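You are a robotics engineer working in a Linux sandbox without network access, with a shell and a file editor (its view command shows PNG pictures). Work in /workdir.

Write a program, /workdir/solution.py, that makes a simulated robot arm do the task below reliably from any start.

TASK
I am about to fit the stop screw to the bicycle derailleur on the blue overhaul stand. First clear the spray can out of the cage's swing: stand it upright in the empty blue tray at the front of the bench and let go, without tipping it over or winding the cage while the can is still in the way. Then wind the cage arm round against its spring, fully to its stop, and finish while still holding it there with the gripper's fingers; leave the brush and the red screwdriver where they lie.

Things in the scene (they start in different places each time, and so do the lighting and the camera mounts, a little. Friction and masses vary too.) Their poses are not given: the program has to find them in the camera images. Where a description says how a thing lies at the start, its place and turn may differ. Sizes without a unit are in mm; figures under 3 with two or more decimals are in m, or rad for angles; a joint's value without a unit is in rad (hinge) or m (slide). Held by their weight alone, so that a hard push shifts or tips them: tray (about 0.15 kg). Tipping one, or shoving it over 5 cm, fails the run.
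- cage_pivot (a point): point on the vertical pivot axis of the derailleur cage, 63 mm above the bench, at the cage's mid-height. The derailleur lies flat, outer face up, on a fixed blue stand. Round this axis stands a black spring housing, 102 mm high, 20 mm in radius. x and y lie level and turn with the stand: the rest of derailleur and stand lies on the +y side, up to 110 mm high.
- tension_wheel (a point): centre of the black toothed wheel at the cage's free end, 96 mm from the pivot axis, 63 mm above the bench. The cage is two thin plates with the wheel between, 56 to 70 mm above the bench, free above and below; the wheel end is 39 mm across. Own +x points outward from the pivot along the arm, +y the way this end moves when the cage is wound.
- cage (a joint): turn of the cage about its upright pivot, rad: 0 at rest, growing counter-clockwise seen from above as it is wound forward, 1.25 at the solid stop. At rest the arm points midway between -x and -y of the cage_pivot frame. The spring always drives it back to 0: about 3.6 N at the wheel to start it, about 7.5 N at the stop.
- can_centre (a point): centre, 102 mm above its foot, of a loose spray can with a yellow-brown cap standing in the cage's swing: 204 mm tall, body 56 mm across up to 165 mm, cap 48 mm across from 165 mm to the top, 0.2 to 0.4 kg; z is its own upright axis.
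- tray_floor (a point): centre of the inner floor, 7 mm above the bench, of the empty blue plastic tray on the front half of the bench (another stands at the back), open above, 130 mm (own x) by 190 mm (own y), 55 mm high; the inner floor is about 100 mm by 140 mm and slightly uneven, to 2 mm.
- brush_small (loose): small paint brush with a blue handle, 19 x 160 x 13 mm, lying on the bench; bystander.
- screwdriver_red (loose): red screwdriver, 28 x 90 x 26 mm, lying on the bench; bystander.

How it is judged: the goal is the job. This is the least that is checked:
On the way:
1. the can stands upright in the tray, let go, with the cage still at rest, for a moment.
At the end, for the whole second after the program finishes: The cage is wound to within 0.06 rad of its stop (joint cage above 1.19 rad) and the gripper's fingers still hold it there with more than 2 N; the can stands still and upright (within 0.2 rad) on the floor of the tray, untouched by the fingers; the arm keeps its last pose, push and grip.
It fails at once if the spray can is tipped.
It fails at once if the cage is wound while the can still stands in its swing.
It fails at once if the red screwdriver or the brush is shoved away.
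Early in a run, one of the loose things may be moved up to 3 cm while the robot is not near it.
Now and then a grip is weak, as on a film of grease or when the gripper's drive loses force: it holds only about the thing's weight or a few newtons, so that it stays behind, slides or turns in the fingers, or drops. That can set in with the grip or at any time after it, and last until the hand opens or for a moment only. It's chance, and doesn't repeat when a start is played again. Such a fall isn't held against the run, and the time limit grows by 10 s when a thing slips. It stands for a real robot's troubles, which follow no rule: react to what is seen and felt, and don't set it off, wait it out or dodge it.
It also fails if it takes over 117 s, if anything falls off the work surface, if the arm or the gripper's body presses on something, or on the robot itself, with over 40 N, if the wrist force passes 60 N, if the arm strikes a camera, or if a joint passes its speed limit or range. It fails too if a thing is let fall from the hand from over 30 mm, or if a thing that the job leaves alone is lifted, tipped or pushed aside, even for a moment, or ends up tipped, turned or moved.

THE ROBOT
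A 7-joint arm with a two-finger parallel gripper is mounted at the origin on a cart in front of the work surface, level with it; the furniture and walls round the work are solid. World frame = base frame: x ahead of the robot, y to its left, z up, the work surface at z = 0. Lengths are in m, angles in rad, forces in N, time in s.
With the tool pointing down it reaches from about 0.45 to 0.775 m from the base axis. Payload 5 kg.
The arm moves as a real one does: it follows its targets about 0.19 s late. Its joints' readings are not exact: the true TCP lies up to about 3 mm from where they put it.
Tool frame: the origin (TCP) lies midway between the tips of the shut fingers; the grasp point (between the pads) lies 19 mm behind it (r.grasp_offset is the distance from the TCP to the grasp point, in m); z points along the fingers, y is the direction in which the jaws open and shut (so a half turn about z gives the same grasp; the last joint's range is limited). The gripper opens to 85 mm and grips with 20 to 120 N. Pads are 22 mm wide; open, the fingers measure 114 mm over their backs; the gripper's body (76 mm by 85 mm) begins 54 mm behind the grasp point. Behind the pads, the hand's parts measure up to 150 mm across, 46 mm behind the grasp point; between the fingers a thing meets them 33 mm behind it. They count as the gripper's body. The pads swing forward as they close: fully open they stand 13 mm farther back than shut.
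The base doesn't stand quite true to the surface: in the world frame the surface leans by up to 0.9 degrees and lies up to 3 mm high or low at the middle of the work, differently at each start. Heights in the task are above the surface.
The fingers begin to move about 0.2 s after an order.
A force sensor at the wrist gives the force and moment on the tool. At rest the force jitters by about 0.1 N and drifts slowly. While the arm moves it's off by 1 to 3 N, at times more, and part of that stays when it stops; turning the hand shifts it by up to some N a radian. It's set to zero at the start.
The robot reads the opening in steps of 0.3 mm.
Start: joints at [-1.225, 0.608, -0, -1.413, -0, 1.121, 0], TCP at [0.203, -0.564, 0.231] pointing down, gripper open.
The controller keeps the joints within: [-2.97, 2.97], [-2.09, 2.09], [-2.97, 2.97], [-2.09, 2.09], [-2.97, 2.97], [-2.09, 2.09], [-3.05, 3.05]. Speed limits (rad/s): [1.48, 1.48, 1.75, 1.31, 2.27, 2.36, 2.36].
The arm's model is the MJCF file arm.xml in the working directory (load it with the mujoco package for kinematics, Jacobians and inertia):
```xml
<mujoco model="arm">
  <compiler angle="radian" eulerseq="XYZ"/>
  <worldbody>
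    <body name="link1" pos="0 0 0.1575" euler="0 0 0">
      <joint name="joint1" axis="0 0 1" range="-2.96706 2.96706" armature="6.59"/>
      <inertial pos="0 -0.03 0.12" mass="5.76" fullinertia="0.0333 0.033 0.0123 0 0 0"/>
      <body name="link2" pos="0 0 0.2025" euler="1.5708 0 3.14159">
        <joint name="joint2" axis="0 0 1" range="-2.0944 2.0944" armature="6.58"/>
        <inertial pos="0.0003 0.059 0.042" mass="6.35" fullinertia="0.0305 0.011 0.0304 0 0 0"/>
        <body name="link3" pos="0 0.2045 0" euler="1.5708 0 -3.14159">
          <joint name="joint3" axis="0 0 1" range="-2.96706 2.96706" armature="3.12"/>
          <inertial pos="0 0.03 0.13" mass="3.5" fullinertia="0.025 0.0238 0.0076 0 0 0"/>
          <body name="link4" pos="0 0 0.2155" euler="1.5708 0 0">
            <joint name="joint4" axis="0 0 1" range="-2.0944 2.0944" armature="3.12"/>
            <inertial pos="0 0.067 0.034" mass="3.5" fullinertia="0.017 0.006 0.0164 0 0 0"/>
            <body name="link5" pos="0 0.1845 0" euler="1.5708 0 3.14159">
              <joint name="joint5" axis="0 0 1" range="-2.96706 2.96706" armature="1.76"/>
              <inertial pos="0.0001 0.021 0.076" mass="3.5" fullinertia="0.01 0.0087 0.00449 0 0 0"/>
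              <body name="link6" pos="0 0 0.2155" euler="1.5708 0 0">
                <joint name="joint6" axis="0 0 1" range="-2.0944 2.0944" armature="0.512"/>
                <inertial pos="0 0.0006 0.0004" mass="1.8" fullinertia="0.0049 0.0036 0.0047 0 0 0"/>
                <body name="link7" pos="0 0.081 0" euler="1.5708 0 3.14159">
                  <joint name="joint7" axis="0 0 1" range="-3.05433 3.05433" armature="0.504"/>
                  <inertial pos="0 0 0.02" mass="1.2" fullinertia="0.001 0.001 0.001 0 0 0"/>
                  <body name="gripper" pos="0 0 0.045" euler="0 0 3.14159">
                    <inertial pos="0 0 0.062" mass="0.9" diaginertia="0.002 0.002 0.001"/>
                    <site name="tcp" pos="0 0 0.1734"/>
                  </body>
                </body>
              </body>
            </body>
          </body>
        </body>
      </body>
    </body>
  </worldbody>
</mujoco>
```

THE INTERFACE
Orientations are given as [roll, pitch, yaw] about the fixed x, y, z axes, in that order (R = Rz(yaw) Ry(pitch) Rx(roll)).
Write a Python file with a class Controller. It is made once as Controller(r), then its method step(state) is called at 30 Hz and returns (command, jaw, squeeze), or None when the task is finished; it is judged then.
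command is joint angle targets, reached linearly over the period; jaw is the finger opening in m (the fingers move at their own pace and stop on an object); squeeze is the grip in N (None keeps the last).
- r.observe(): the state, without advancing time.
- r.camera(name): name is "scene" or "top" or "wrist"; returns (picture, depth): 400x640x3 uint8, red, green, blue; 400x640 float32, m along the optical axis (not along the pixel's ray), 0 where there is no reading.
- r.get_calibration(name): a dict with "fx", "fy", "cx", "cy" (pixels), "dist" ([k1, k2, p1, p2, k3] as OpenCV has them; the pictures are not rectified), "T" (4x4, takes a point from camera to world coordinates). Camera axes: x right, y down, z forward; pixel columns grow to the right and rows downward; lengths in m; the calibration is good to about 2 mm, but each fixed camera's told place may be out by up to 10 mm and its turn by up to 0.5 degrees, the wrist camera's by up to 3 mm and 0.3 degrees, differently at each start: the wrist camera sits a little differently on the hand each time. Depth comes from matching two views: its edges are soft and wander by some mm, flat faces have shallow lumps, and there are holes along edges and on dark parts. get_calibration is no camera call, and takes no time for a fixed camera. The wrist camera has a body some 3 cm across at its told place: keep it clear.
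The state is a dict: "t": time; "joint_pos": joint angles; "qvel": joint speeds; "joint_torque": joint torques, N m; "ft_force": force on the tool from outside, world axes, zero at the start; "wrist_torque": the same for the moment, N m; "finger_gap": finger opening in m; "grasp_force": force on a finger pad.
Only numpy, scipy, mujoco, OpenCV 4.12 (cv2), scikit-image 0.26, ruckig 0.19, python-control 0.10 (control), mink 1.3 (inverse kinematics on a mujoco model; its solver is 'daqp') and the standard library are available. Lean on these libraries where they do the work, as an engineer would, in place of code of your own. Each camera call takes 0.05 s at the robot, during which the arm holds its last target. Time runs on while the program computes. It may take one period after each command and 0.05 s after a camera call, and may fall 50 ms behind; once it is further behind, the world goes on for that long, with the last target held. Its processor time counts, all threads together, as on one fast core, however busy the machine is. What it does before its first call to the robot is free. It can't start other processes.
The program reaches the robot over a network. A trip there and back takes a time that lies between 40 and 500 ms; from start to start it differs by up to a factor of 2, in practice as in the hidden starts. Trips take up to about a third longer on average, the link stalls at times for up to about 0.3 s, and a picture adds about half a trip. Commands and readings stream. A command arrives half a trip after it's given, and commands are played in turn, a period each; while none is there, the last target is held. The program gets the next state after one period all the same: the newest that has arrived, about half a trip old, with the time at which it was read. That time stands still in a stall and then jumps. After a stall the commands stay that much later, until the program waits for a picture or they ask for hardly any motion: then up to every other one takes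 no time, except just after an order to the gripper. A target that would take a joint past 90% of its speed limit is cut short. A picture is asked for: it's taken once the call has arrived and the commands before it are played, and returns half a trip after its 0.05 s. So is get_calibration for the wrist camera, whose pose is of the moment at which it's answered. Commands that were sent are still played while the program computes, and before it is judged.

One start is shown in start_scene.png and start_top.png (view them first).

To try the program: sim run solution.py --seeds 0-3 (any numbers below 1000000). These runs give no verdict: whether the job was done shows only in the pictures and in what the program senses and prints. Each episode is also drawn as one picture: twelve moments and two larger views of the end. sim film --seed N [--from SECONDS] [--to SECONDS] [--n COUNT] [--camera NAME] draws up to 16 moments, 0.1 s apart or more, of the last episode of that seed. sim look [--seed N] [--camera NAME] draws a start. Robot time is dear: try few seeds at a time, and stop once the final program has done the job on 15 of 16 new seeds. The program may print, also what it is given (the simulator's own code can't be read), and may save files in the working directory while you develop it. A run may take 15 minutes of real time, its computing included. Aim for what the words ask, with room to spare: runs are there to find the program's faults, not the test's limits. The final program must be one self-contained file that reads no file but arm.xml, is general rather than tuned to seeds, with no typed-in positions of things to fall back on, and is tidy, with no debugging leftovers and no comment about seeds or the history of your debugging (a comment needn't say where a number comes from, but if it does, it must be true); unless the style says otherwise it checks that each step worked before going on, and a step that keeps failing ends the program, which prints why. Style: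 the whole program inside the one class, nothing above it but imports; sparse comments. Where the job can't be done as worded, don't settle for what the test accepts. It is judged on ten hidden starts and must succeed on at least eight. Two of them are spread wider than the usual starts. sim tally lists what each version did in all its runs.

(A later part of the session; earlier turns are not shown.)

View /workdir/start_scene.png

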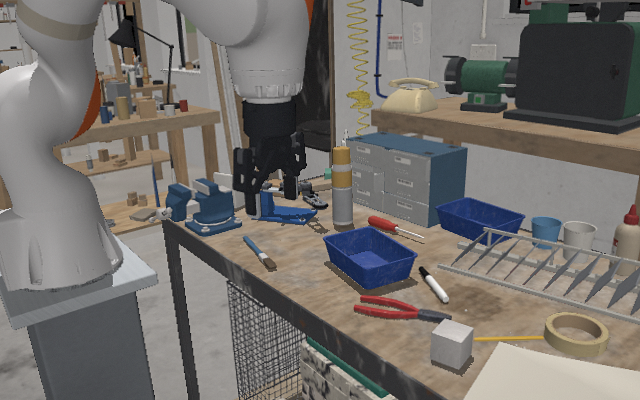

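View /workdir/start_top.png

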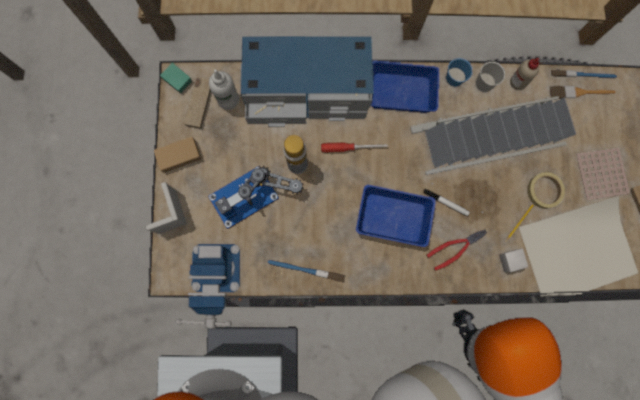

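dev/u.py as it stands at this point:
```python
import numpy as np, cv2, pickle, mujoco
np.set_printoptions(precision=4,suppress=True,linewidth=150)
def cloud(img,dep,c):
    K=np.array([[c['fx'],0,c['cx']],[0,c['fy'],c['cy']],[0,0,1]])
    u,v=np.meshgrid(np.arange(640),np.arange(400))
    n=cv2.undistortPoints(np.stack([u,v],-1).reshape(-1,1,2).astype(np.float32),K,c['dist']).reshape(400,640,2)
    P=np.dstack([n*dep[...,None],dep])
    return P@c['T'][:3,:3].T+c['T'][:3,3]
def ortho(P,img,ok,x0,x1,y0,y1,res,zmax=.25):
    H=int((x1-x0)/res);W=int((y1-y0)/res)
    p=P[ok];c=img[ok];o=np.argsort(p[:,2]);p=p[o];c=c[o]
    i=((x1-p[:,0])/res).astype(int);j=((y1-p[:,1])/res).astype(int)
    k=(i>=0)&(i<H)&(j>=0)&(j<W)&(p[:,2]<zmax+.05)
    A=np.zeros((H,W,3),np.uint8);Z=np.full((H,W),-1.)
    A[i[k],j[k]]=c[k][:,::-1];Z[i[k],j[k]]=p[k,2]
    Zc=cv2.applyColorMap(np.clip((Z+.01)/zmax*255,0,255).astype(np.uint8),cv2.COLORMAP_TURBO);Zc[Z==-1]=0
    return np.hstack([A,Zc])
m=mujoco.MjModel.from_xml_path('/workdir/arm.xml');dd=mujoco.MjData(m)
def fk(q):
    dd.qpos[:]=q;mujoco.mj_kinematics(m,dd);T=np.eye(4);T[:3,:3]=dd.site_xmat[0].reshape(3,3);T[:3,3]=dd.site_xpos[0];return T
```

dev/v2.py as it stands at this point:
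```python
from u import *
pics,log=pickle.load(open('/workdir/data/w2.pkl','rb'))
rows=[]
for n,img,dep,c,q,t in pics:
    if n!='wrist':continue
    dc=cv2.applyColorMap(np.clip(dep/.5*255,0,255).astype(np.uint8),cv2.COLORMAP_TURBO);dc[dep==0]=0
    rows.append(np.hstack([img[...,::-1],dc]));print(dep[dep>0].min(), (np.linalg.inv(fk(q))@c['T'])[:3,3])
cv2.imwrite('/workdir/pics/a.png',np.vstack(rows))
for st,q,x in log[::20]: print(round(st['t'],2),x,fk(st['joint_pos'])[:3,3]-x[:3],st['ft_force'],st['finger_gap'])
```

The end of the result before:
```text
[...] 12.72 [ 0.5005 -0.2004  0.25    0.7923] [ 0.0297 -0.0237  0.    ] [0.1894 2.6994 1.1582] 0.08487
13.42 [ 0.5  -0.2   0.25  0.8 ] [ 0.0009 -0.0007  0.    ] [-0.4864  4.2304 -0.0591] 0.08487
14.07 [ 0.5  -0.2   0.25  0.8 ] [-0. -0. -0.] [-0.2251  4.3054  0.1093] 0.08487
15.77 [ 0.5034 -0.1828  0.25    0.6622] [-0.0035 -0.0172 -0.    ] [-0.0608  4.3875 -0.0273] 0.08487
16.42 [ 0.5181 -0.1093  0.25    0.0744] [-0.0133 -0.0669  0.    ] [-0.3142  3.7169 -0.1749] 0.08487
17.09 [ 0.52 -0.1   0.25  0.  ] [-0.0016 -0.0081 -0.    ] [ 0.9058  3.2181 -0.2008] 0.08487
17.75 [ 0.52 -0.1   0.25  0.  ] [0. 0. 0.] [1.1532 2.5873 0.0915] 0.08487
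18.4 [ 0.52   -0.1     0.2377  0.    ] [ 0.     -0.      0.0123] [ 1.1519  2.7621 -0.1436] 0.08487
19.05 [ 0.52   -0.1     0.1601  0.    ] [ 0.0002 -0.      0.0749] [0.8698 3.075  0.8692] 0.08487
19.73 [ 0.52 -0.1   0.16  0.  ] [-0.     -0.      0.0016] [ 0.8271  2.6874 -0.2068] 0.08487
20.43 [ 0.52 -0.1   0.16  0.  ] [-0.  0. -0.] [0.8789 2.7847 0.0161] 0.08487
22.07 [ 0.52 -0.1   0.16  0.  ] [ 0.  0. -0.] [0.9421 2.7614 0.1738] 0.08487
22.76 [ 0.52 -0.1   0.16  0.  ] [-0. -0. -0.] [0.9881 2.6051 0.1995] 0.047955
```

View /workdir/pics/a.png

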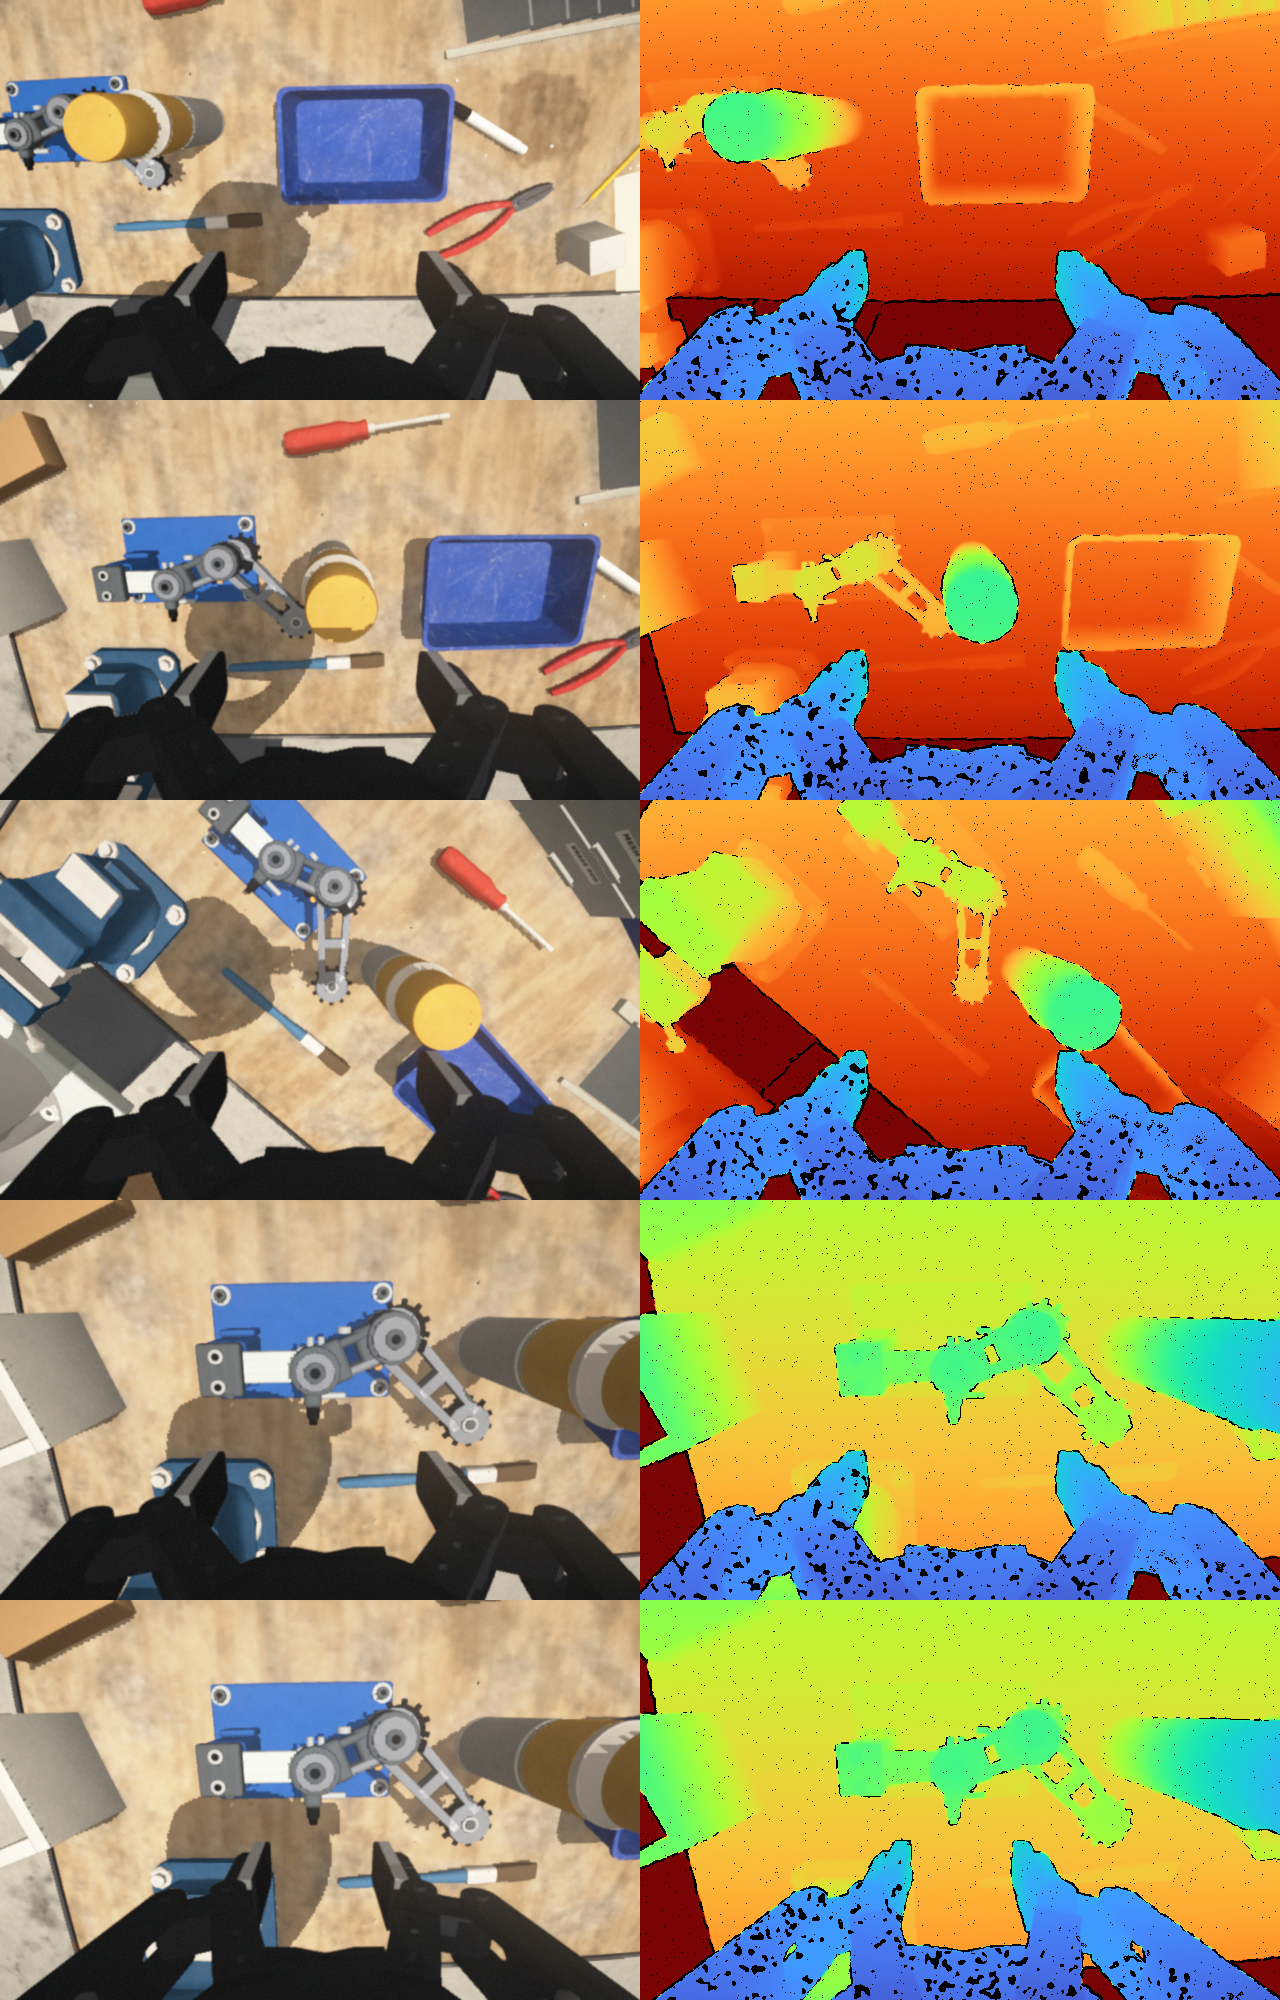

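```bash
cd /workdir/dev; cat > v3.py <<'E'
from u import *
out=[]
for f in ('w2','w3'):
    pics,log=pickle.load(open(f'/workdir/data/{f}.pkl','rb'))
    n,img,dep,c,q,t=pics[-2]
    P=cloud(img,dep,c)
    k=(dep>0)&(abs(P[...,2])<.012)
    for _ in range(4):
        A=np.c_[P[k][:,:2],np.ones(k.sum())];co=np.linalg.lstsq(A,P[k][:,2],rcond=None)[0]
        h=P[...,2]-P[...,:2]@co[:2]-co[2];k=(dep>0)&(abs(h)<.003)
    print(co,h[k].std())
    P[...,2]=h-.04
    o=ortho(P,img,dep>0,.45,.63,-.25,0.03,.001,.09)
    out.append(cv2.resize(o,None,fx=3,fy=3,interpolation=0))
cv2.imwrite('/workdir/pics/a.png',np.vstack(out))
E
python v3.py
```

View /workdir/pics/a.png

```text
[-0.0108 -0.0006  0.0064] 0.0007640905778074598
[0.0016 0.0114 0.006 ] 0.0007963590153264798
```

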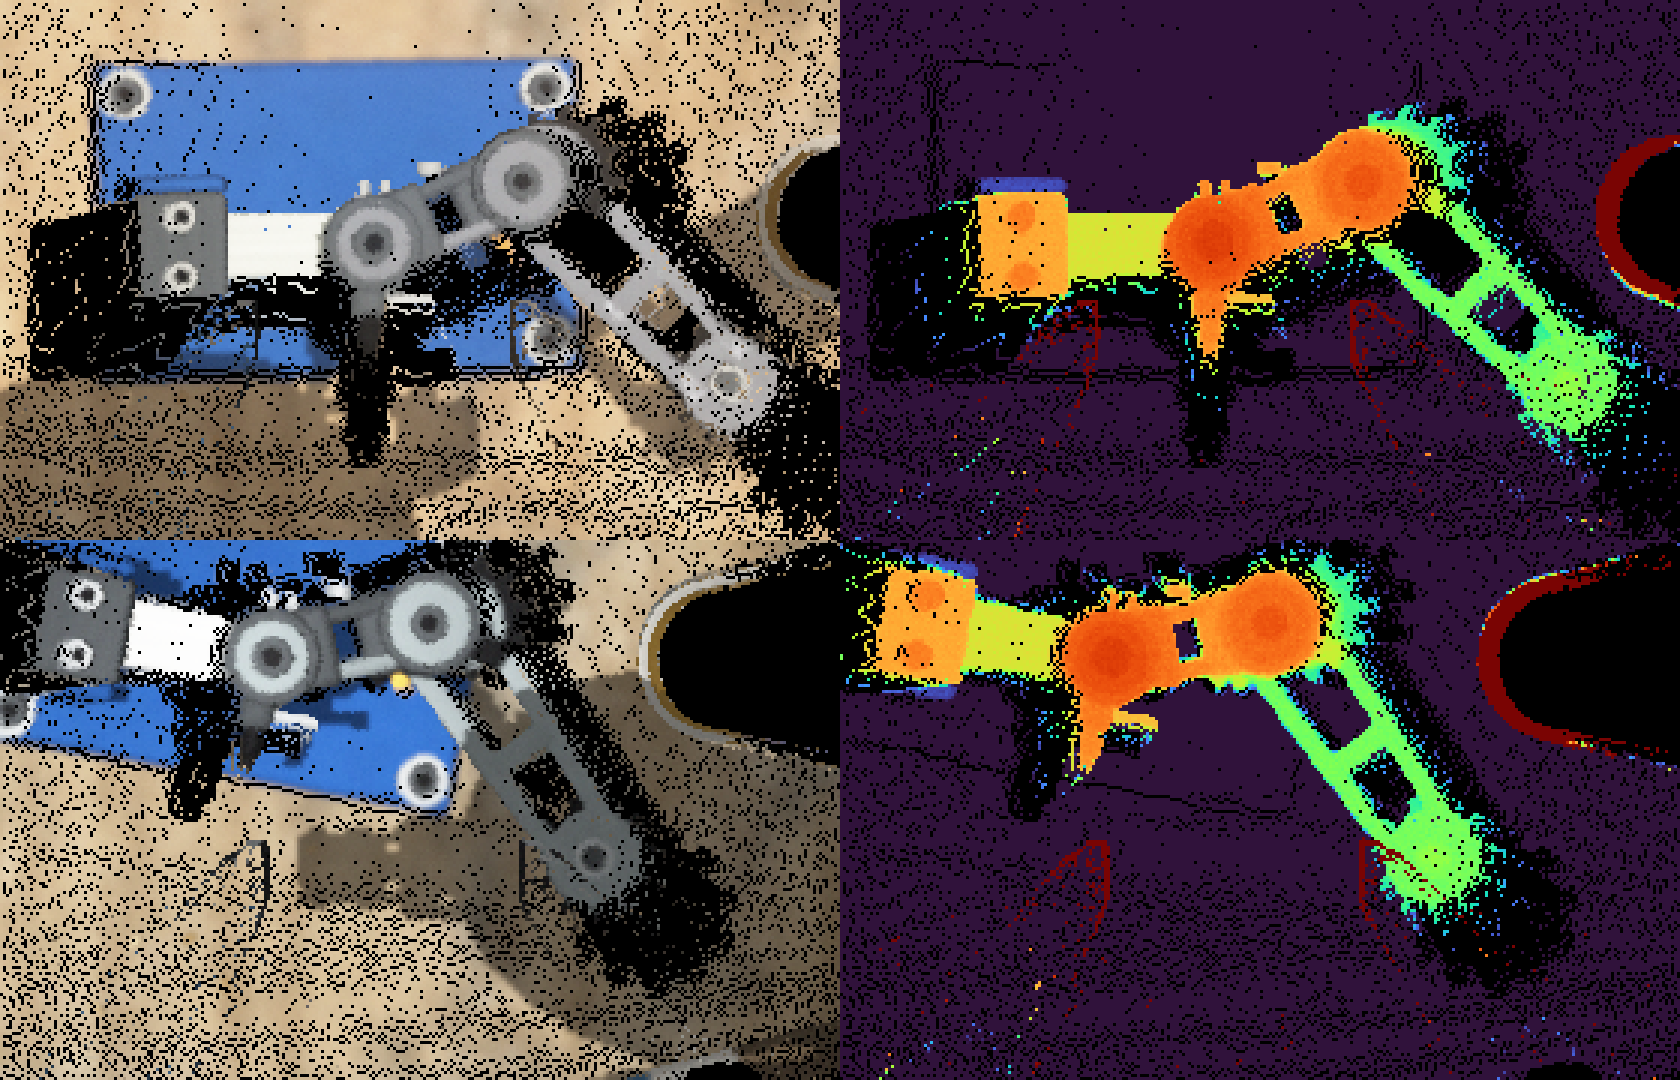

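```bash
cd /workdir; cat > solution.py <<'E'
from collections import deque
from types import SimpleNamespace

import cv2
import mink
import mujoco
import numpy as np
import ruckig
from scipy import ndimage
from scipy.optimize import least_squares


class Controller:
    """Stands the spray can in the front tray, then winds the cage to its stop and holds it.

    The job is a generator that yields once per period. Poses are [x, y, z, yaw], tool down.
    """

    class Failed(Exception):
        pass

    DT = 1 / 30
    OPEN = 0.085
    SQUEEZE = 22.0
    TRAVEL = 0.26

    CAN_HEIGHT, CAP_RADIUS = 0.204, 0.024
    CAP_DEPTH = 0.034  # TCP below the top of the cap when gripping
    CARRY = 0.085  # foot of the can above the bench: clears cage and tray
    TRAY_SIZE, TRAY_RIM, TRAY_FLOOR = (0.130, 0.190), 0.055, 0.007

    ARM, CAGE_TOP, HOUSING_TOP, STOP = 0.096, 0.070, 0.102, 1.25
    WHEEL_WIDTH = 0.039
    WIND_HEIGHT = 0.048

    def __init__(self, r):
        self.r = r
        model = mujoco.MjModel.from_xml_path("arm.xml")
        self.plan, self.sensed = mink.Configuration(model), mink.Configuration(model)
        self.reach = mink.FrameTask("tcp", "site", 1.0, 0.5, lm_damping=1e-4)
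        self.elbow = mink.PostureTask(model, [0, 0, 0.01, 0, 0, 0, 0])
        self.elbow.set_target(np.zeros(7))
        self.limits = [mink.ConfigurationLimit(model, min_distance_from_limits=0.08)]
        self.lens, self.rays = {}, {}

        self.state = r.observe()
        self.forces = deque([self.state["ft_force"]], maxlen=6)
        self.plan.update(self.state["joint_pos"])
        tool = self.tool()
        self.pose = np.r_[tool[:3, 3], np.arctan2(tool[1, 0], tool[0, 0])]
        self.jaw = self.OPEN
        for name in ("top", "wrist"):
            self.add_camera(name)
        self.mount = np.linalg.inv(tool) @ self.lens["wrist"]["T"]
        self.job = self.run()

    def step(self, state):
        if state["t"] > self.state["t"]:
            self.forces.append(state["ft_force"])
        self.state = state
        try:
            next(self.job)
        except StopIteration:
            return None
        except self.Failed as why:
            self.say(f"stopped: {why}")
            return None
        return self.plan.q, self.jaw, self.SQUEEZE

    def say(self, text):
        print(f"{self.state['t']:5.1f} s  {text}")

    # The job

    def run(self):
        for _ in range(4):
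            view = self.scan("top")
            can, tray = self.find_can(view), self.find_tray(view)
            cage = self.find_cage(view, can.xy) if can else None
            if can and tray and cage:
                break
            yield from self.pause(0.3)
        else:
            raise self.Failed("cannot find the can, the tray and the cage from above")
        yield from self.clear_can(can, tray, cage)
        yield from self.wind_cage(cage)

    def clear_can(self, can, tray, cage):
        across = tray.xy - can.xy
        yaw = float(np.clip(self.wrap(np.arctan2(across[1], across[0]) + np.pi / 2), -1, 1))
        view = yield from self.look(tray.xy, yaw)
        tray = self.find_tray(view, tray.xy)
        if not tray:
            raise self.Failed("the wrist camera does not find the tray")
        spot = can.xy
        for attempt in range(5):
            view = yield from self.look(spot, yaw)
            can = self.find_can(view)
            if can and np.linalg.norm(can.xy - spot) > 0.04:
                view = yield from self.look(can.xy, yaw)
                can = self.find_can(view)
            if not can:
                raise self.Failed("no upright can in sight")
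            tray = self.find_tray(view, tray.xy) or tray
            if self.in_tray(can, tray):
                self.say(f"can upright in the tray, {np.linalg.norm(can.xy - tray.xy) * 1e3:.0f} mm off centre")
                return
            if attempt < 4:
                yield from self.carry_can(can, tray, yaw)
                spot = self.pose[:2].copy()
                yield from self.release()
        raise self.Failed("could not stand the can in the tray")

    def in_tray(self, can, tray):
        inside = np.abs(tray.axes @ (can.xy - tray.xy)) < (0.032, 0.055)
        return inside.all() and abs(can.height - self.CAN_HEIGHT - self.TRAY_FLOOR) < 0.006 and can.tilt < 0.12

    def carry_can(self, can, tray, yaw):
        """One try at moving the can. Ends with the can on a surface or out of the hand."""
        hang = self.CAN_HEIGHT - self.CAP_DEPTH
        grip_z = can.z - self.CAP_DEPTH
        yield from self.move([*can.xy, can.z + 0.02, yaw])
        yield from self.guarded([*can.xy, grip_z, yaw], 0.06, "reaching for the can")
        empty = self.force()[2]
        yield from self.set_jaw(0.035)
        if not self.has_cap():
            self.say(f"missed the cap, gap {self.state['finger_gap'] * 1e3:.0f} mm")
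            return

        yield from self.move([*can.xy, grip_z + 0.010, yaw], 0.05)
        yield from self.settle()
        weight = empty - self.force()[2]
        held = self.cap_in_hand()
        if held and weight > 1.2 and held.depth > self.CAP_DEPTH - 0.007:
            self.say(f"can lifted: {weight:.1f} N, cap {held.depth * 1e3:.0f} mm deep in the fingers")
            floor = tray.bench + self.TRAY_FLOOR
            high = max(can.z - can.height, tray.bench) + self.CARRY + hang
            # Shut fingers at the last point would still clear a can that has dropped in.
            route = [[*can.xy, high, yaw], [*tray.xy, high, yaw], [*tray.xy, floor + self.CAN_HEIGHT + 0.006, yaw]]
            for point in route:
                yield from self.move(point, 0.2, lambda: not self.has_cap())
            yield from self.settle()
            held = self.cap_in_hand()
        else:
            self.say(f"the can slips on lifting: {weight:.1f} N felt")
            floor = can.z - self.CAN_HEIGHT
        if not held:
            self.say("the can has left the fingers")
            return
        yield from self.set_down(floor + self.CAN_HEIGHT - held.depth, empty)

    def set_down(self, z, empty):
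        """Lower the can until the wrist feels its weight taken, expected with the TCP at z."""
        def over():
            return not self.has_cap() or self.force()[2] > empty + 3.0

        def landed():
            return not self.has_cap() or self.force()[2] > empty - 0.5

        x, y, now, yaw = self.pose
        if now > z + 0.004:
            yield from self.move([x, y, z + 0.004, yaw], 0.025, over)
            yield from self.settle()
        yield from self.move([x, y, z - 0.010, yaw], 0.003, landed)
        yield from self.settle()
        if not landed():
            raise self.Failed("the can meets no floor where one was seen")
        self.say(f"can set down {(self.pose[2] - z) * 1e3:+.1f} mm from the height expected")

    def has_cap(self):
        return 0.042 < self.state["finger_gap"] < 0.062

    def release(self):
        yield from self.set_jaw(self.OPEN)
        if self.state["finger_gap"] < 0.075:
            raise self.Failed("the fingers do not open")
        yield from self.move([*self.pose[:2], self.TRAVEL, self.pose[3]], 0.15)

    def wind_cage(self, cage):
        # The camera faces the pivot, which keeps it inside the swing and away from the can.
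        yaw = self.wrap(cage.angle + np.pi - 1) + 1
        for height in (0.13, 0.15, 0.17):
            if self.pose[2] > 0.2:
                yield from self.move([*cage.wheel, self.TRAVEL, yaw])
            view = yield from self.look(cage.wheel, yaw, height, 0.01)
            seen = self.measure_cage(view, cage.pivot)
            if seen:
                break
        else:
            raise self.Failed("the wrist camera cannot measure the cage")
        cage = seen
        yaw += self.wrap(cage.angle + np.pi - yaw)

        def arc(turn):
            xy = cage.pivot + self.ARM * self.unit(cage.angle + turn)
            return np.r_[xy, view.bench(xy) + self.WIND_HEIGHT, yaw + turn]

        def push():
            return self.force()[:2] - idle[:2]

        def resistance():
            return push() @ self.unit(self.pose[3] + np.pi / 2)

        def jammed():
            return np.linalg.norm(self.force() - idle) > 22

        turn = 0.04
        self.jaw = 0.075
        yield from self.move(arc(turn) + [0, 0, 0.04, 0])
        yield from self.guarded(arc(turn), 0.04, "straddling the wheel")
        idle = self.force()

        # The wheel rides loosely between the pads so that it can follow its own circle.
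        loose = self.WHEEL_WIDTH + 0.005
        yield from self.set_jaw(loose)
        turn = yield from self.swing(arc, turn, self.STOP - 0.10, 0.25, jammed)
        yield from self.settle()
        if jammed() or resistance() < 2.5:
            raise self.Failed(f"the cage does not wind as it should: {resistance():.1f} N at {turn:.2f} rad")

        for _ in range(4):
            yield from self.set_jaw(0.025)
            gap, spring = self.state["finger_gap"], resistance()

            def slipped():
                return abs(self.state["finger_gap"] - self.WHEEL_WIDTH) > 0.006 or self.state["grasp_force"] < 6

            turn = yield from self.swing(arc, turn, self.STOP + 0.15, 0.02,
                                         lambda: resistance() > spring + 5 or jammed() or slipped())
            yield from self.settle()
            yield from self.pause(0.5)
            if not slipped() and resistance() > spring + 3 and turn > self.STOP - 0.08:
                self.say(f"cage held at its stop: turned {turn:.3f} rad, {resistance():.1f} N against "
                         f"{spring:.1f} N of spring, grip {self.state['grasp_force']:.0f} N, gap {gap * 1e3:.1f} mm")
                return
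            self.say(f"no firm hold at {turn:.2f} rad, gripping again")
            turn = yield from self.swing(arc, turn, self.STOP - 0.10, 0.25)
            yield from self.set_jaw(0.065)
        raise self.Failed("cannot hold the cage at its stop")

    # Motion

    def tool(self):
        self.sensed.update(self.state["joint_pos"])
        return self.sensed.get_transform_frame_to_world("tcp", "site").as_matrix()

    def force(self):
        return np.mean(self.forces, axis=0)

    def aim(self, pose):
        c, s = self.unit(pose[3])
        goal = np.array([[c, s, 0, pose[0]], [s, -c, 0, pose[1]], [0, 0, -1, pose[2]], [0, 0, 0, 1]])
        self.reach.set_target(mink.SE3.from_matrix(goal))
        for _ in range(2):
            change = mink.solve_ik(self.plan, [self.reach, self.elbow], 1.0, "daqp", 1e-6, limits=self.limits)
            self.plan.integrate_inplace(change, 1.0)
        if np.linalg.norm(self.reach.compute_error(self.plan)) > 0.01:
            raise self.Failed(f"pose {np.round(pose, 3)} is out of reach")
        self.pose = np.array(pose)

    def ramp(self, length, speed, accel, stop):
        """Distances along a jerk-limited move, one per period; brakes once stop() is true."""
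        otg, now, out = ruckig.Ruckig(1, self.DT), ruckig.InputParameter(1), ruckig.OutputParameter(1)
        now.current_position, now.target_position = [0.0], [length]
        now.max_velocity, now.max_acceleration, now.max_jerk = [speed], [accel], [8 * accel]
        working = True
        while working:
            if stop and stop():
                now.control_interface = ruckig.ControlInterface.Velocity
                stop = None
            working = otg.update(now, out) == ruckig.Result.Working
            out.pass_to_input(now)
            yield out.new_position[0]

    def move(self, goal, speed=0.25, stop=None):
        start = self.pose
        delta = np.asarray(goal) - start
        length = max(np.linalg.norm(delta[:3]), 0.25 * abs(delta[3]), 1e-6)
        for s in self.ramp(length, speed, 0.6, stop):
            self.aim(start + delta * s / length)
            yield

    def swing(self, arc, start, goal, speed, stop=None):
        for s in self.ramp(goal - start, speed, 1.0, stop):
            self.aim(arc(start + s))
            yield
        return start + s

    def guarded(self, goal, speed, what):
        """Move into free space; back out and give up on touching anything."""
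        start, idle = self.pose, self.force()

        def touched():
            return np.linalg.norm(self.force() - idle) > 10

        yield from self.move(goal, speed, touched)
        if not touched():
            yield from self.settle()
        if touched():
            yield from self.move(start)
            raise self.Failed(f"unexpected contact while {what}")

    def pause(self, seconds):
        end = self.state["t"] + seconds
        while self.state["t"] < end:
            yield

    def settle(self):
        """Wait until the readings show the arm at rest on its target."""
        end = self.state["t"] + 2.5
        while self.state["t"] < end:
            lag = np.abs(self.state["joint_pos"] - self.plan.q).max()
            allowed = 0.0006 + 0.0002 * np.linalg.norm(self.force())
            if lag < allowed and np.abs(self.state["qvel"]).max() < 0.01:
                break
            yield
        yield from self.pause(0.2)

    def set_jaw(self, gap):
        """Order an opening and wait until the fingers have reached it or stopped on something."""
        self.jaw = gap
        begun = since = self.state["t"]
        first = last = self.state["finger_gap"]
        while self.state["t"] < begun + 3.0:
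            now = self.state["finger_gap"]
            if abs(now - last) > 0.0005:
                last, since = now, self.state["t"]
            answered = abs(now - first) > 0.001 or self.state["t"] > begun + 1.2
            if answered and self.state["t"] > since + 0.25:
                break
            yield

    # Perception

    def add_camera(self, name):
        lens = self.lens[name] = self.r.get_calibration(name)
        matrix = np.array([[lens["fx"], 0, lens["cx"]], [0, lens["fy"], lens["cy"]], [0, 0, 1]])
        pixels = np.dstack(np.meshgrid(np.arange(640), np.arange(400))).astype(np.float32)
        flat = cv2.undistortPoints(pixels.reshape(-1, 1, 2), matrix, np.asarray(lens["dist"]))
        self.rays[name] = np.dstack([flat.reshape(400, 640, 2), np.ones((400, 640), np.float32)])

    def look(self, xy, yaw, height=TRAVEL, back=0.03):
        yield from self.move([*(xy - back * self.unit(yaw)), height, yaw])
        yield from self.settle()
        return self.scan("wrist")

    def scan(self, name):
        """A picture as world points, with heights above the bench plane fitted in it."""
        picture, depth = self.r.camera(name)
        T = self.tool() @ self.mount if name == "wrist" else self.lens[name]["T"]
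        rays = self.rays[name] @ T[:3, :3].T.astype(np.float32)
        points = rays * depth[..., None] + T[:3, 3].astype(np.float32)
        sample = points[::5, ::5][depth[::5, ::5] > 0]
        design, plane = np.c_[sample[:, :2], np.ones(len(sample))], np.zeros(3)
        for band in (0.03, 0.012, 0.006, 0.003, 0.003):
            near = np.abs(sample[:, 2] - design @ plane) < band
            plane = np.linalg.lstsq(design[near], sample[near, 2], rcond=None)[0]
        height = np.where(depth > 0, points[..., 2] - points[..., :2] @ plane[:2] - plane[2], np.nan)
        hue, sat, val = cv2.split(cv2.cvtColor(picture, cv2.COLOR_RGB2HSV))
        return SimpleNamespace(
            points=points, height=height, rays=rays, eye=T[:3, 3], valid=depth > 0,
            bench=lambda xy: float(plane @ [*xy, 1]),
            yellow=(hue > 12) & (hue < 34) & (sat > 70) & (val > 40),
            blue=(hue > 102) & (hue < 128) & (sat > 90) & (val > 20))

    @staticmethod
    def blobs(mask, least):
        closed = cv2.morphologyEx(mask.astype(np.uint8), cv2.MORPH_CLOSE, np.ones((5, 5), np.uint8))
        count, labels, stats, _ = cv2.connectedComponentsWithStats(closed)
        return [(labels == i) & mask for i in range(1, count) if stats[i, cv2.CC_STAT_AREA] >= least]

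    @staticmethod
    def fit_face(points):
        """Centre and tilt of a roughly level face; outliers are trimmed away."""
        keep = np.ones(len(points), bool)
        for _ in range(4):
            centre = points[keep].mean(axis=0)
            rel = points - centre
            slope = np.linalg.lstsq(rel[keep, :2], rel[keep, 2], rcond=None)[0]
            miss = np.abs(rel[:, 2] - rel[:, :2] @ slope)
            keep = miss <= max(2.5 * np.median(miss), 0.0005)
        return centre, float(np.arctan(np.linalg.norm(slope)))

    def fit_disc(self, view, mask, z, guess, radius):
        """Centre of a level disc at z, from the outline of its mask; None if there is no such disc."""
        closed = cv2.morphologyEx(mask.astype(np.uint8), cv2.MORPH_CLOSE, np.ones((3, 3), np.uint8))
        rays = view.rays[closed > cv2.erode(closed, np.ones((3, 3), np.uint8))]
        edge = view.eye[:2] + rays[:, :2] * ((z - view.eye[2]) / rays[:, 2:])
        edge = edge[np.abs(np.linalg.norm(edge - guess, axis=1) - radius) < 0.008]
        if len(edge) < 20:
            return None

        def miss(p):
            return np.linalg.norm(edge - p[:2], axis=1) - p[2]

        fit = least_squares(miss, [*guess, radius], loss="cauchy", f_scale=0.001, x_scale=0.001).x
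        on = edge[np.abs(miss(fit)) < 0.002] - fit[:2]
        sectors = np.unique(np.floor(np.arctan2(on[:, 1], on[:, 0]) * 6 / np.pi))
        return fit[:2] if len(sectors) >= 7 and abs(fit[2] - radius) < 0.005 else None

    def find_can(self, view):
        """The upright can, known by the top of its cap."""
        for blob in self.blobs(view.yellow & (view.height > 0.19) & (view.height < 0.235), 80):
            face = blob & (view.height > np.percentile(view.height[blob], 80) - 0.006)
            centre, tilt = self.fit_face(view.points[face])
            xy = self.fit_disc(view, face, centre[2], centre[:2], self.CAP_RADIUS)
            if xy is not None:
                return SimpleNamespace(xy=xy, z=centre[2], height=centre[2] - view.bench(xy), tilt=tilt)
        return None

    def cap_in_hand(self):
        """How deep the cap sits between the fingers, or None if it is not there."""
        if not self.has_cap():
            return None
        view, tcp = self.scan("wrist"), self.tool()[:3, 3]
        rel = view.points[view.yellow & view.valid] - tcp
        rel = rel[(np.linalg.norm(rel[:, :2], axis=1) < 0.014) & (np.abs(rel[:, 2] - 0.025) < 0.03)]
        if len(rel) < 300:
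            return None
        centre, tilt = self.fit_face(rel)
        return SimpleNamespace(depth=centre[2], tilt=tilt)

    def find_tray(self, view, near=None):
        """The blue tray nearest the robot's edge of the bench, known by its rim."""
        found = []
        for blob in self.blobs(view.blue, 1200):
            rim = view.points[blob & (np.abs(view.height - self.TRAY_RIM + 0.004) < 0.012)][:, :2]
            if len(rim) < 100:
                continue
            centre, size, angle = cv2.minAreaRect(rim)
            angle = np.radians(angle) + (np.pi / 2 if size[0] > size[1] else 0)
            xy = np.array(centre)
            if np.abs(np.sort(size) - self.TRAY_SIZE).max() < (0.025 if near is None else 0.012):
                axes = np.array([self.unit(angle), self.unit(angle + np.pi / 2)])
                found.append(SimpleNamespace(xy=xy, axes=axes, bench=view.bench(xy)))
        found = [tray for tray in found if near is None or np.linalg.norm(tray.xy - near) < 0.07]
        return min(found, key=lambda tray: tray.xy[0], default=None)

    def find_cage(self, view, near):
        """Match housing, arm and free-standing wheel end to a height map round a point."""
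        cell, half = 0.003, 80
        index = np.round((view.points[view.valid][:, :2] - near) / cell).astype(int) + half
        inside = ((index >= 0) & (index <= 2 * half)).all(axis=1)
        index, height = index[inside], view.height[view.valid][inside]

        def grid(flags):
            counts = np.zeros((2 * half + 1, 2 * half + 1), np.float32)
            counts[tuple(index[flags].T)] = 1
            return counts

        radius = np.hypot(*np.mgrid[-12:13, -12:13]) * cell
        known = grid(height < 0.13)

        def share(flags, kernel):
            kernel = kernel.astype(np.float32)
            return cv2.filter2D(grid(flags), -1, kernel) / np.maximum(cv2.filter2D(known, -1, kernel), 0.4 * kernel.sum())

        level = np.abs(height - self.CAGE_TOP + 0.002) < 0.012
        housing = share(np.abs(height - self.HOUSING_TOP) < 0.012, radius < 0.017)
        arm = share(level, radius < 0.015)
        wheel = arm * (1 - share((height > 0.04) & (height < 0.13), (radius > 0.025) & (radius < 0.036)))
        pivots = np.argwhere(housing > 0.6)
        if not len(pivots):
            return None
        angles = np.linspace(-np.pi, np.pi, 180, endpoint=False)

        def along(image, distance):
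            at = pivots.T[:, :, None] + self.unit(angles)[:, None, :] * distance / cell
            return ndimage.map_coordinates(image, at, order=1)

        score = housing[tuple(pivots.T)][:, None] * along(wheel, self.ARM)
        score *= np.minimum(along(arm, 0.042), 0.35) * np.minimum(along(arm, 0.065), 0.35) / 0.35 ** 2
        i, j = np.unravel_index(score.argmax(), score.shape)
        if score[i, j] < 0.3:
            return None
        pivot = near + (pivots[i] - half) * cell
        return SimpleNamespace(pivot=pivot, wheel=pivot + self.ARM * self.unit(angles[j]), angle=angles[j])

    def measure_cage(self, view, near):
        """Refine the match with circles round the housing's top and the wheel end."""
        rough = self.find_cage(view, near)
        if not rough:
            return None
        pivot, wheel = (
            self.fit_disc(view, np.abs(view.height - top) < 0.005, view.bench(guess) + top, guess, 0.017)
            for guess, top in ((rough.pivot, self.HOUSING_TOP), (rough.wheel, self.CAGE_TOP)))
        if pivot is None or wheel is None or abs(np.linalg.norm(wheel - pivot) - self.ARM) > 0.005:
            return None
        return SimpleNamespace(pivot=pivot, wheel=wheel, angle=np.arctan2(*(wheel - pivot)[::-1]))

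    @staticmethod
    def unit(angle):
        return np.array([np.cos(angle), np.sin(angle)])

    @staticmethod
    def wrap(angle):
        return (angle + np.pi) % (2 * np.pi) - np.pi
E
cat > dev/logrun.py <<'E'
import sys, os, pickle
sys.path.insert(0,'/workdir')
import solution
class Rec:
    def __init__(s,r): s.r=r; s.pics=[]; s.cal={}; s.c=None
    def observe(s): return s.r.observe()
    def get_calibration(s,n): s.cal[n]=s.r.get_calibration(n); return s.cal[n]
    def camera(s,n):
        p=s.r.camera(n); s.pics.append((n,p[0],p[1],s.c.state)); return p
class Controller(solution.Controller):
    def __init__(s,r):
        rec=Rec(r); rec.c=s; s.log=[]
        super().__init__(rec); s.first=s.state
    def step(s,st):
        out=None
        try:
            out=super().step(st)
            s.log.append((st,s.pose.copy(),s.jaw,s.plan.q))
        finally:
            if out is None:
                k=len(os.listdir('/workdir/data')); print('log',k)
                pickle.dump((s.r.pics,s.r.cal,s.first,s.log),open(f'/workdir/data/r{k}.pkl','wb'))
        return out
E
cat > dev/off.py <<'E'
import sys,os,time; os.chdir('/workdir'); sys.path[:0]=['/workdir','/workdir/dev']
from u import *
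import solution
class Fake:
    def __init__(s,cal,st): s.cal=cal;s.st=st
    def observe(s): return s.st
    def get_calibration(s,n): return s.cal[n]
    def camera(s,n): return s.pic
def mk(cal,st):
    r=Fake(cal,st);return solution.Controller(r)
def view(c,n,img,dep,st):
    c.r.pic=(img,dep);c.state=st;return c.scan(n)
if __name__=='__main__':
  for f in ('w2','w3'):
    pics,log=pickle.load(open(f'data/{f}.pkl','rb'))
    c=mk({'top':pics[0][3],'wrist':pics[1][3]},dict(log[0][0],joint_pos=pics[1][4]))
    for n,img,dep,cal,q,t in pics:
        if n=='scene':continue
        t0=time.time();v=view(c,n,img,dep,dict(joint_pos=q));t1=time.time()
        can=c.find_can(v);tr=c.find_tray(v);t2=time.time()
        print(n,can,'\n  ',tr and tr.xy,'\n  ',c.find_cage(v,np.array([.55,-.24])),'\n  ',c.measure_cage(v,np.array([.55,-.14])),np.diff([t0,t1,t2,time.time()]))
E
python dev/off.py
```

```text
Traceback (most recent call last):
  File "/workdir/dev/off.py", line 20, in <module>
    can=c.find_can(v);tr=c.find_tray(v);t2=time.time()
                         ~~~~~~~~~~~^^^
  File "/workdir/solution.py", line 430, in find_tray
    centre, size, angle = cv2.minAreaRect(rim)
                          ~~~~~~~~~~~~~~~^^^^^
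cv2.error: OpenCV(4.12.0) /io/opencv/modules/imgproc/src/convhull.cpp:143: error: (-215:Assertion failed) total >= 0 && (depth == CV_32F || depth == CV_32S) in function 'convexHull'
```

```bash
cd /workdir; sed -i 's/cv2.minAreaRect(rim)/cv2.minAreaRect(rim.astype(np.float32))/' solution.py; python dev/off.py; cat > dev/ik.py <<'E'
from off import *
pics,log=pickle.load(open(f'data/w2.pkl','rb'))
for th in (-175,-150,-120,-100,-90,-80,-65):
  for piv in ((.52,-.1),(.64,-.2)):
    c=mk({'top':pics[0][3],'wrist':pics[1][3]},log[0][0]);a=np.radians(th);piv=np.array(piv);Q=[c.plan.q]
    def go(g):
        for _ in g: Q.append(c.plan.q)
    arc=lambda t:np.r_[piv+.096*c.unit(a+t),.048,a+np.pi+t]
    try:
        t0=time.time()
        go(c.move([.47,-.45,.26,-.2]));go(c.move([*arc(0)[:2],.26,a+np.pi]));go(c.move(arc(0)));go(c.swing(arc,0,1.3,.25))
        print(th,piv,Q[-1],(np.abs(np.diff(Q,axis=0)).max(0)*30/[1.48,1.48,1.75,1.31,2.27,2.36,2.36]).max(),np.linalg.norm(c.reach.compute_error(c.plan)),(time.time()-t0)/len(Q))
    except c.Failed as e: print(th,e)
E
cd dev; python ik.py
```

```text
top None 
   [ 0.4978 -0.4491] 
   namespace(pivot=array([ 0.562, -0.129]), wheel=array([ 0.4978, -0.2003]), angle=np.float64(-2.3038346126325147)) 
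   namespace(pivot=array([ 0.5616, -0.1323]), wheel=array([ 0.4972, -0.2021]), angle=np.float64(-2.315571052897858)) [0.0117 0.0108 0.1169]
wrist namespace(xy=array([ 0.5566, -0.2538]), z=np.float32(0.20492798), height=np.float32(0.20408739), tilt=0.029355574399232864) 
   [ 0.5244 -0.4508] 
   namespace(pivot=array([ 0.55 , -0.147]), wheel=array([ 0.4883, -0.2205]), angle=np.float64(-2.2689280275926285)) 
   None [0.0189 0.0112 0.1215]
wrist namespace(xy=array([ 0.5596, -0.2505]), z=np.float32(0.20483057), height=np.float32(0.20394488), tilt=0.02992459200322628) 
   [ 0.5256 -0.4546] 
   namespace(pivot=array([ 0.568, -0.147]), wheel=array([ 0.4967, -0.2112]), angle=np.float64(-2.4085543677521746)) 
   namespace(pivot=array([ 0.5692, -0.1462]), wheel=array([ 0.5027, -0.2127]), angle=np.float64(-2.35595603863729)) [0.0091 0.0112 0.1257]
top None 
   [ 0.5206 -0.4377] 
   None 
   None [0.0233 0.0042 0.1212]
wrist namespace(xy=array([ 0.5563, -0.2494]), z=np.float32(0.20470966), height=np.float32(0.20408913), tilt=0.034814026206731796) 
   None 
   namespace(pivot=array([ 0.565, -0.147]), wheel=array([ 0.4983, -0.2161]), angle=np.float64(-2.3387411976724017)) 
   namespace(pivot=array([ 0.5669, -0.1459]), wheel=array([ 0.5014, -0.2134]), angle=np.float64(-2.34157851626314)) [0.0091 0.013  0.1294]
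wrist None 
   None 
   namespace(pivot=array([ 0.568, -0.147]), wheel=array([ 0.5013, -0.2161]), angle=np.float64(-2.3387411976724017)) 
   namespace(pivot=array([ 0.5699, -0.1427]), wheel=array([ 0.5038, -0.2112]), angle=np.float64(-2.3388433665644768)) [0.0086 0.0136 0.1257]
wrist None 
   None 
   namespace(pivot=array([ 0.568, -0.147]), wheel=array([ 0.5013, -0.2161]), angle=np.float64(-2.3387411976724017)) 
   namespace(pivot=array([ 0.57  , -0.1427]), wheel=array([ 0.504 , -0.2111]), angle=np.float64(-2.338475593078526)) [0.009  0.0063 0.1273]
top None 
   [ 0.5087 -0.4149] 
   namespace(pivot=array([ 0.61 , -0.111]), wheel=array([ 0.5304, -0.1647]), angle=np.float64(-2.548180707911721)) 
   namespace(pivot=array([ 0.6087, -0.1121]), wheel=array([ 0.5295, -0.1672]), angle=np.float64(-2.5336243707468604)) [0.0577 0.0116 0.1306]
wrist namespace(xy=array([ 0.587, -0.216]), z=np.float32(0.20951101), height=np.float32(0.20390111), tilt=0.021287834271788597) 
   [ 0.5016 -0.433 ] 
   None 
   None [0.0088 0.0096 0.1006]
wrist namespace(xy=array([ 0.5899, -0.2123]), z=np.float32(0.20904951), height=np.float32(0.20393345), tilt=0.008944825269281864) 
   [ 0.5015 -0.4381] 
   namespace(pivot=array([ 0.601, -0.114]), wheel=array([ 0.5179, -0.162 ]), angle=np.float64(-2.6179938779914944)) 
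   namespace(pivot=array([ 0.6016, -0.1155]), wheel=array([ 0.5239, -0.1681]), angle=np.float64(-2.546106035797452)) [0.0088 0.0112 0.1252]
top None 
   [ 0.5098 -0.4314] 
   None 
   None [0.0084 0.0046 0.0996]
wrist namespace(xy=array([ 0.5886, -0.2104]), z=np.float32(0.20850149), height=np.float32(0.20392281), tilt=0.010882296599447727) 
   None 
   namespace(pivot=array([ 0.601, -0.114]), wheel=array([ 0.5233, -0.1704]), angle=np.float64(-2.5132741228718345)) 
   namespace(pivot=array([ 0.6006, -0.1142]), wheel=array([ 0.5245, -0.169 ]), angle=np.float64(-2.517801320224428)) [0.0094 0.0113 0.1238]
wrist None 
   None 
   namespace(pivot=array([ 0.601, -0.114]), wheel=array([ 0.5233, -0.1704]), angle=np.float64(-2.5132741228718345)) 
   namespace(pivot=array([ 0.6018, -0.1122]), wheel=array([ 0.5256, -0.1667]), angle=np.float64(-2.5211657476059766)) [0.0091 0.0135 0.1236]
wrist None 
   None 
   namespace(pivot=array([ 0.601, -0.114]), wheel=array([ 0.5233, -0.1704]), angle=np.float64(-2.5132741228718345)) 
   namespace(pivot=array([ 0.6019, -0.1123]), wheel=array([ 0.5254, -0.1669]), angle=np.float64(-2.521407168615517)) [0.0087 0.0139 0.1285]
-175 [ 0.52 -0.1 ] [-0.3691  0.7681  0.     -1.708  -0.      0.6654 -1.7564] 0.5147036065760661 1.4465555241941914e-15 0.00019896513205079646
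-175 [ 0.64 -0.2 ] [-0.4418  1.0309  0.     -1.1479 -0.      0.9628 -1.829 ] 0.28092220143630786 3.521787733787174e-16 0.0001977789786554152
-150 [ 0.52 -0.1 ] [-0.3408  0.8273  0.     -1.5799 -0.      0.7344 -2.1644] 0.5039244597989698 9.494881815839865e-16 0.00019351817384550844
-150 [ 0.64 -0.2 ] [-0.4155  1.117   0.     -0.968   0.      1.0566 -2.2391] 0.27977331999537974 2.5438405243138006e-16 0.0001986073512657016
-120 [ 0.52 -0.1 ] [-0.2794  0.8831  0.     -1.4604 -0.      0.7982 -2.6266] 0.3923050024259283 7.63656720759043e-16 0.00019700369248254818
-120 [ 0.64 -0.2 ] [-0.3628  1.2018  0.     -0.7917  0.      1.1481 -2.71  ] 0.3161508804786495 9.339452188501096e-16 0.0001988614019159263
-100 [ 0.52 -0.1 ] [-0.2289  0.9038  0.     -1.4162 -0.      0.8216 -2.9252] 0.3319446493448658 9.08756711201214e-16 0.00019780092123078137
-100 [ 0.64 -0.2 ] [-0.3601  1.2328  0.1135 -0.7317 -0.1159  1.1814 -2.9743] 0.34158656355471245 0.00016288925742152896 0.0001975937587458913
-90 [ 0.52 -0.1 ] [-0.2899  0.9128  0.1391 -1.4073 -0.1492  0.8317 -2.9743] 0.3380716981928365 0.00013951343997956853 0.00019429252670333908
-90 [ 0.64 -0.2 ] [-0.4801  1.2806  0.5463 -0.7291 -0.5565  1.232  -2.9743] 0.362348545073879 0.0010176080013813696 0.00019598365188002945
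-80 [ 0.52 -0.1 ] [-0.395   0.9391  0.3524 -1.4078 -0.3763  0.8611 -2.9743] 0.3421614560747053 0.00036902691009228186 0.00019683781460192077
-80 [ 0.64 -0.2 ] [-0.5998  1.4115  1.0884 -0.7549 -1.1048  1.3695 -2.9743] 0.4782262735573393 0.004161329692583296 0.00019803978282319017
-65 [ 0.52 -0.1 ] [-0.5583  1.0276  0.6981 -1.4263 -0.7381  0.9587 -2.9743] 0.3458858726978397 0.000851699791934205 0.00019405963103895244
-65 pose [ 0.736 -0.204  0.048  3.102] is out of reach
```

```bash
cd /workdir/dev; cat > t.py <<'E'
from off import *
for f in ('w2','w3'):
    pics,log=pickle.load(open(f'data/{f}.pkl','rb'))
    c=mk({'top':pics[0][3],'wrist':pics[1][3]},dict(log[0][0],joint_pos=pics[1][4]))
    n,img,dep,cal,q,t=pics[0]
    v=view(c,n,img,dep,dict(joint_pos=q))
    for b in c.blobs(v.yellow & (v.height > 0.19) & (v.height < 0.235), 20):
        print(b.sum(),np.percentile(v.height[b],[10,50,80,95]),v.points[b].mean(0),np.median(cv2.cvtColor(img,cv2.COLOR_RGB2HSV)[b],axis=0))
        face = b & (v.height > np.percentile(v.height[b], 80) - 0.006)
        i,j=np.nonzero(b);print(face[i.min():i.max()+1,j.min():j.max()+1].astype(int))
E
python t.py
```

```text
271 [0.196  0.2019 0.2042 0.2063] [ 0.55   -0.242   0.1986] [ 21. 156. 155.]
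[[0 0 0 0 0 0 0 0 0 0 0 0 0 0 0 0 0 0 0]
 [0 0 0 0 0 0 0 1 1 1 1 1 1 0 0 0 0 0 0]
 [0 0 0 0 0 1 1 1 0 1 1 1 1 1 0 0 0 0 0]
 [0 0 0 0 1 1 1 1 1 1 1 1 0 1 1 0 0 0 0]
 [0 0 0 1 1 1 1 1 1 1 0 1 1 1 1 1 1 0 0]
 [0 0 1 0 1 1 1 1 1 1 1 1 1 1 1 1 1 0 0]
 [0 0 1 0 1 1 1 1 1 1 1 1 1 1 1 1 1 1 0]
 [0 1 1 1 1 1 1 1 1 1 1 1 1 1 1 1 1 1 0]
 [0 0 1 0 1 1 1 1 1 1 1 1 1 1 1 1 1 1 0]
 [0 0 1 1 1 1 1 1 1 1 1 1 1 1 1 1 1 1 0]
 [0 1 1 1 1 1 1 1 1 1 1 1 1 1 1 1 1 1 0]
 [0 0 1 1 1 1 1 0 1 1 1 1 1 1 1 1 1 1 0]
 [0 0 1 0 1 1 1 1 1 1 1 1 1 1 1 1 1 1 0]
 [0 0 1 1 1 1 1 1 1 1 1 1 1 1 1 1 1 0 0]
 [0 0 0 1 1 1 1 1 1 1 1 1 1 1 1 1 1 0 0]
 [0 0 0 1 1 1 1 1 1 1 1 1 1 1 1 1 0 0 0]
 [0 0 0 0 1 1 1 1 1 1 1 1 1 0 1 0 0 0 0]
 [0 0 0 0 0 1 1 1 1 1 1 1 1 1 0 0 0 0 0]
 [0 0 0 0 0 0 0 1 1 1 1 1 0 0 0 0 0 0 0]
 [0 0 0 0 0 0 0 0 0 0 0 0 0 0 0 0 0 0 0]]
248 [0.195  0.201  0.2036 0.2064] [ 0.5929 -0.2117  0.2097] [ 21. 150. 157.]
[[0 0 0 0 0 0 0 0 0 0 0 0 0 0 0 0 0]
 [0 0 0 0 1 1 1 1 1 1 1 1 0 0 0 0 0]
 [0 0 0 1 1 1 1 1 1 1 1 1 1 0 0 0 0]
 [0 0 0 1 1 1 1 1 1 1 1 1 1 1 0 0 0]
 [0 0 1 1 1 1 1 1 1 1 1 1 1 1 0 0 0]
 [0 0 1 1 1 1 1 1 1 1 1 1 1 1 1 0 0]
 [0 0 1 1 1 1 1 1 1 1 1 1 1 1 0 0 0]
 [0 1 1 1 1 1 1 1 1 1 1 1 1 1 1 1 0]
 [0 1 1 1 1 1 1 1 1 1 1 1 1 1 1 1 0]
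 [0 1 1 1 1 1 1 1 1 1 1 1 1 1 1 1 0]
 [1 1 1 1 1 1 1 1 1 1 1 1 1 1 1 1 1]
 [1 1 1 1 1 1 1 1 1 1 1 1 1 1 1 0 0]
 [0 1 1 1 1 1 1 1 1 1 1 1 0 1 1 1 0]
 [0 1 1 1 1 1 1 1 1 1 1 0 0 1 1 1 0]
 [0 0 1 1 0 1 1 1 1 1 1 1 1 1 1 0 0]
 [0 0 0 1 1 1 1 1 1 1 1 1 0 0 0 0 0]
 [0 0 0 0 1 0 1 1 1 1 1 0 0 0 0 0 0]
 [0 0 0 0 0 0 0 0 0 0 0 0 0 0 0 0 0]]
```

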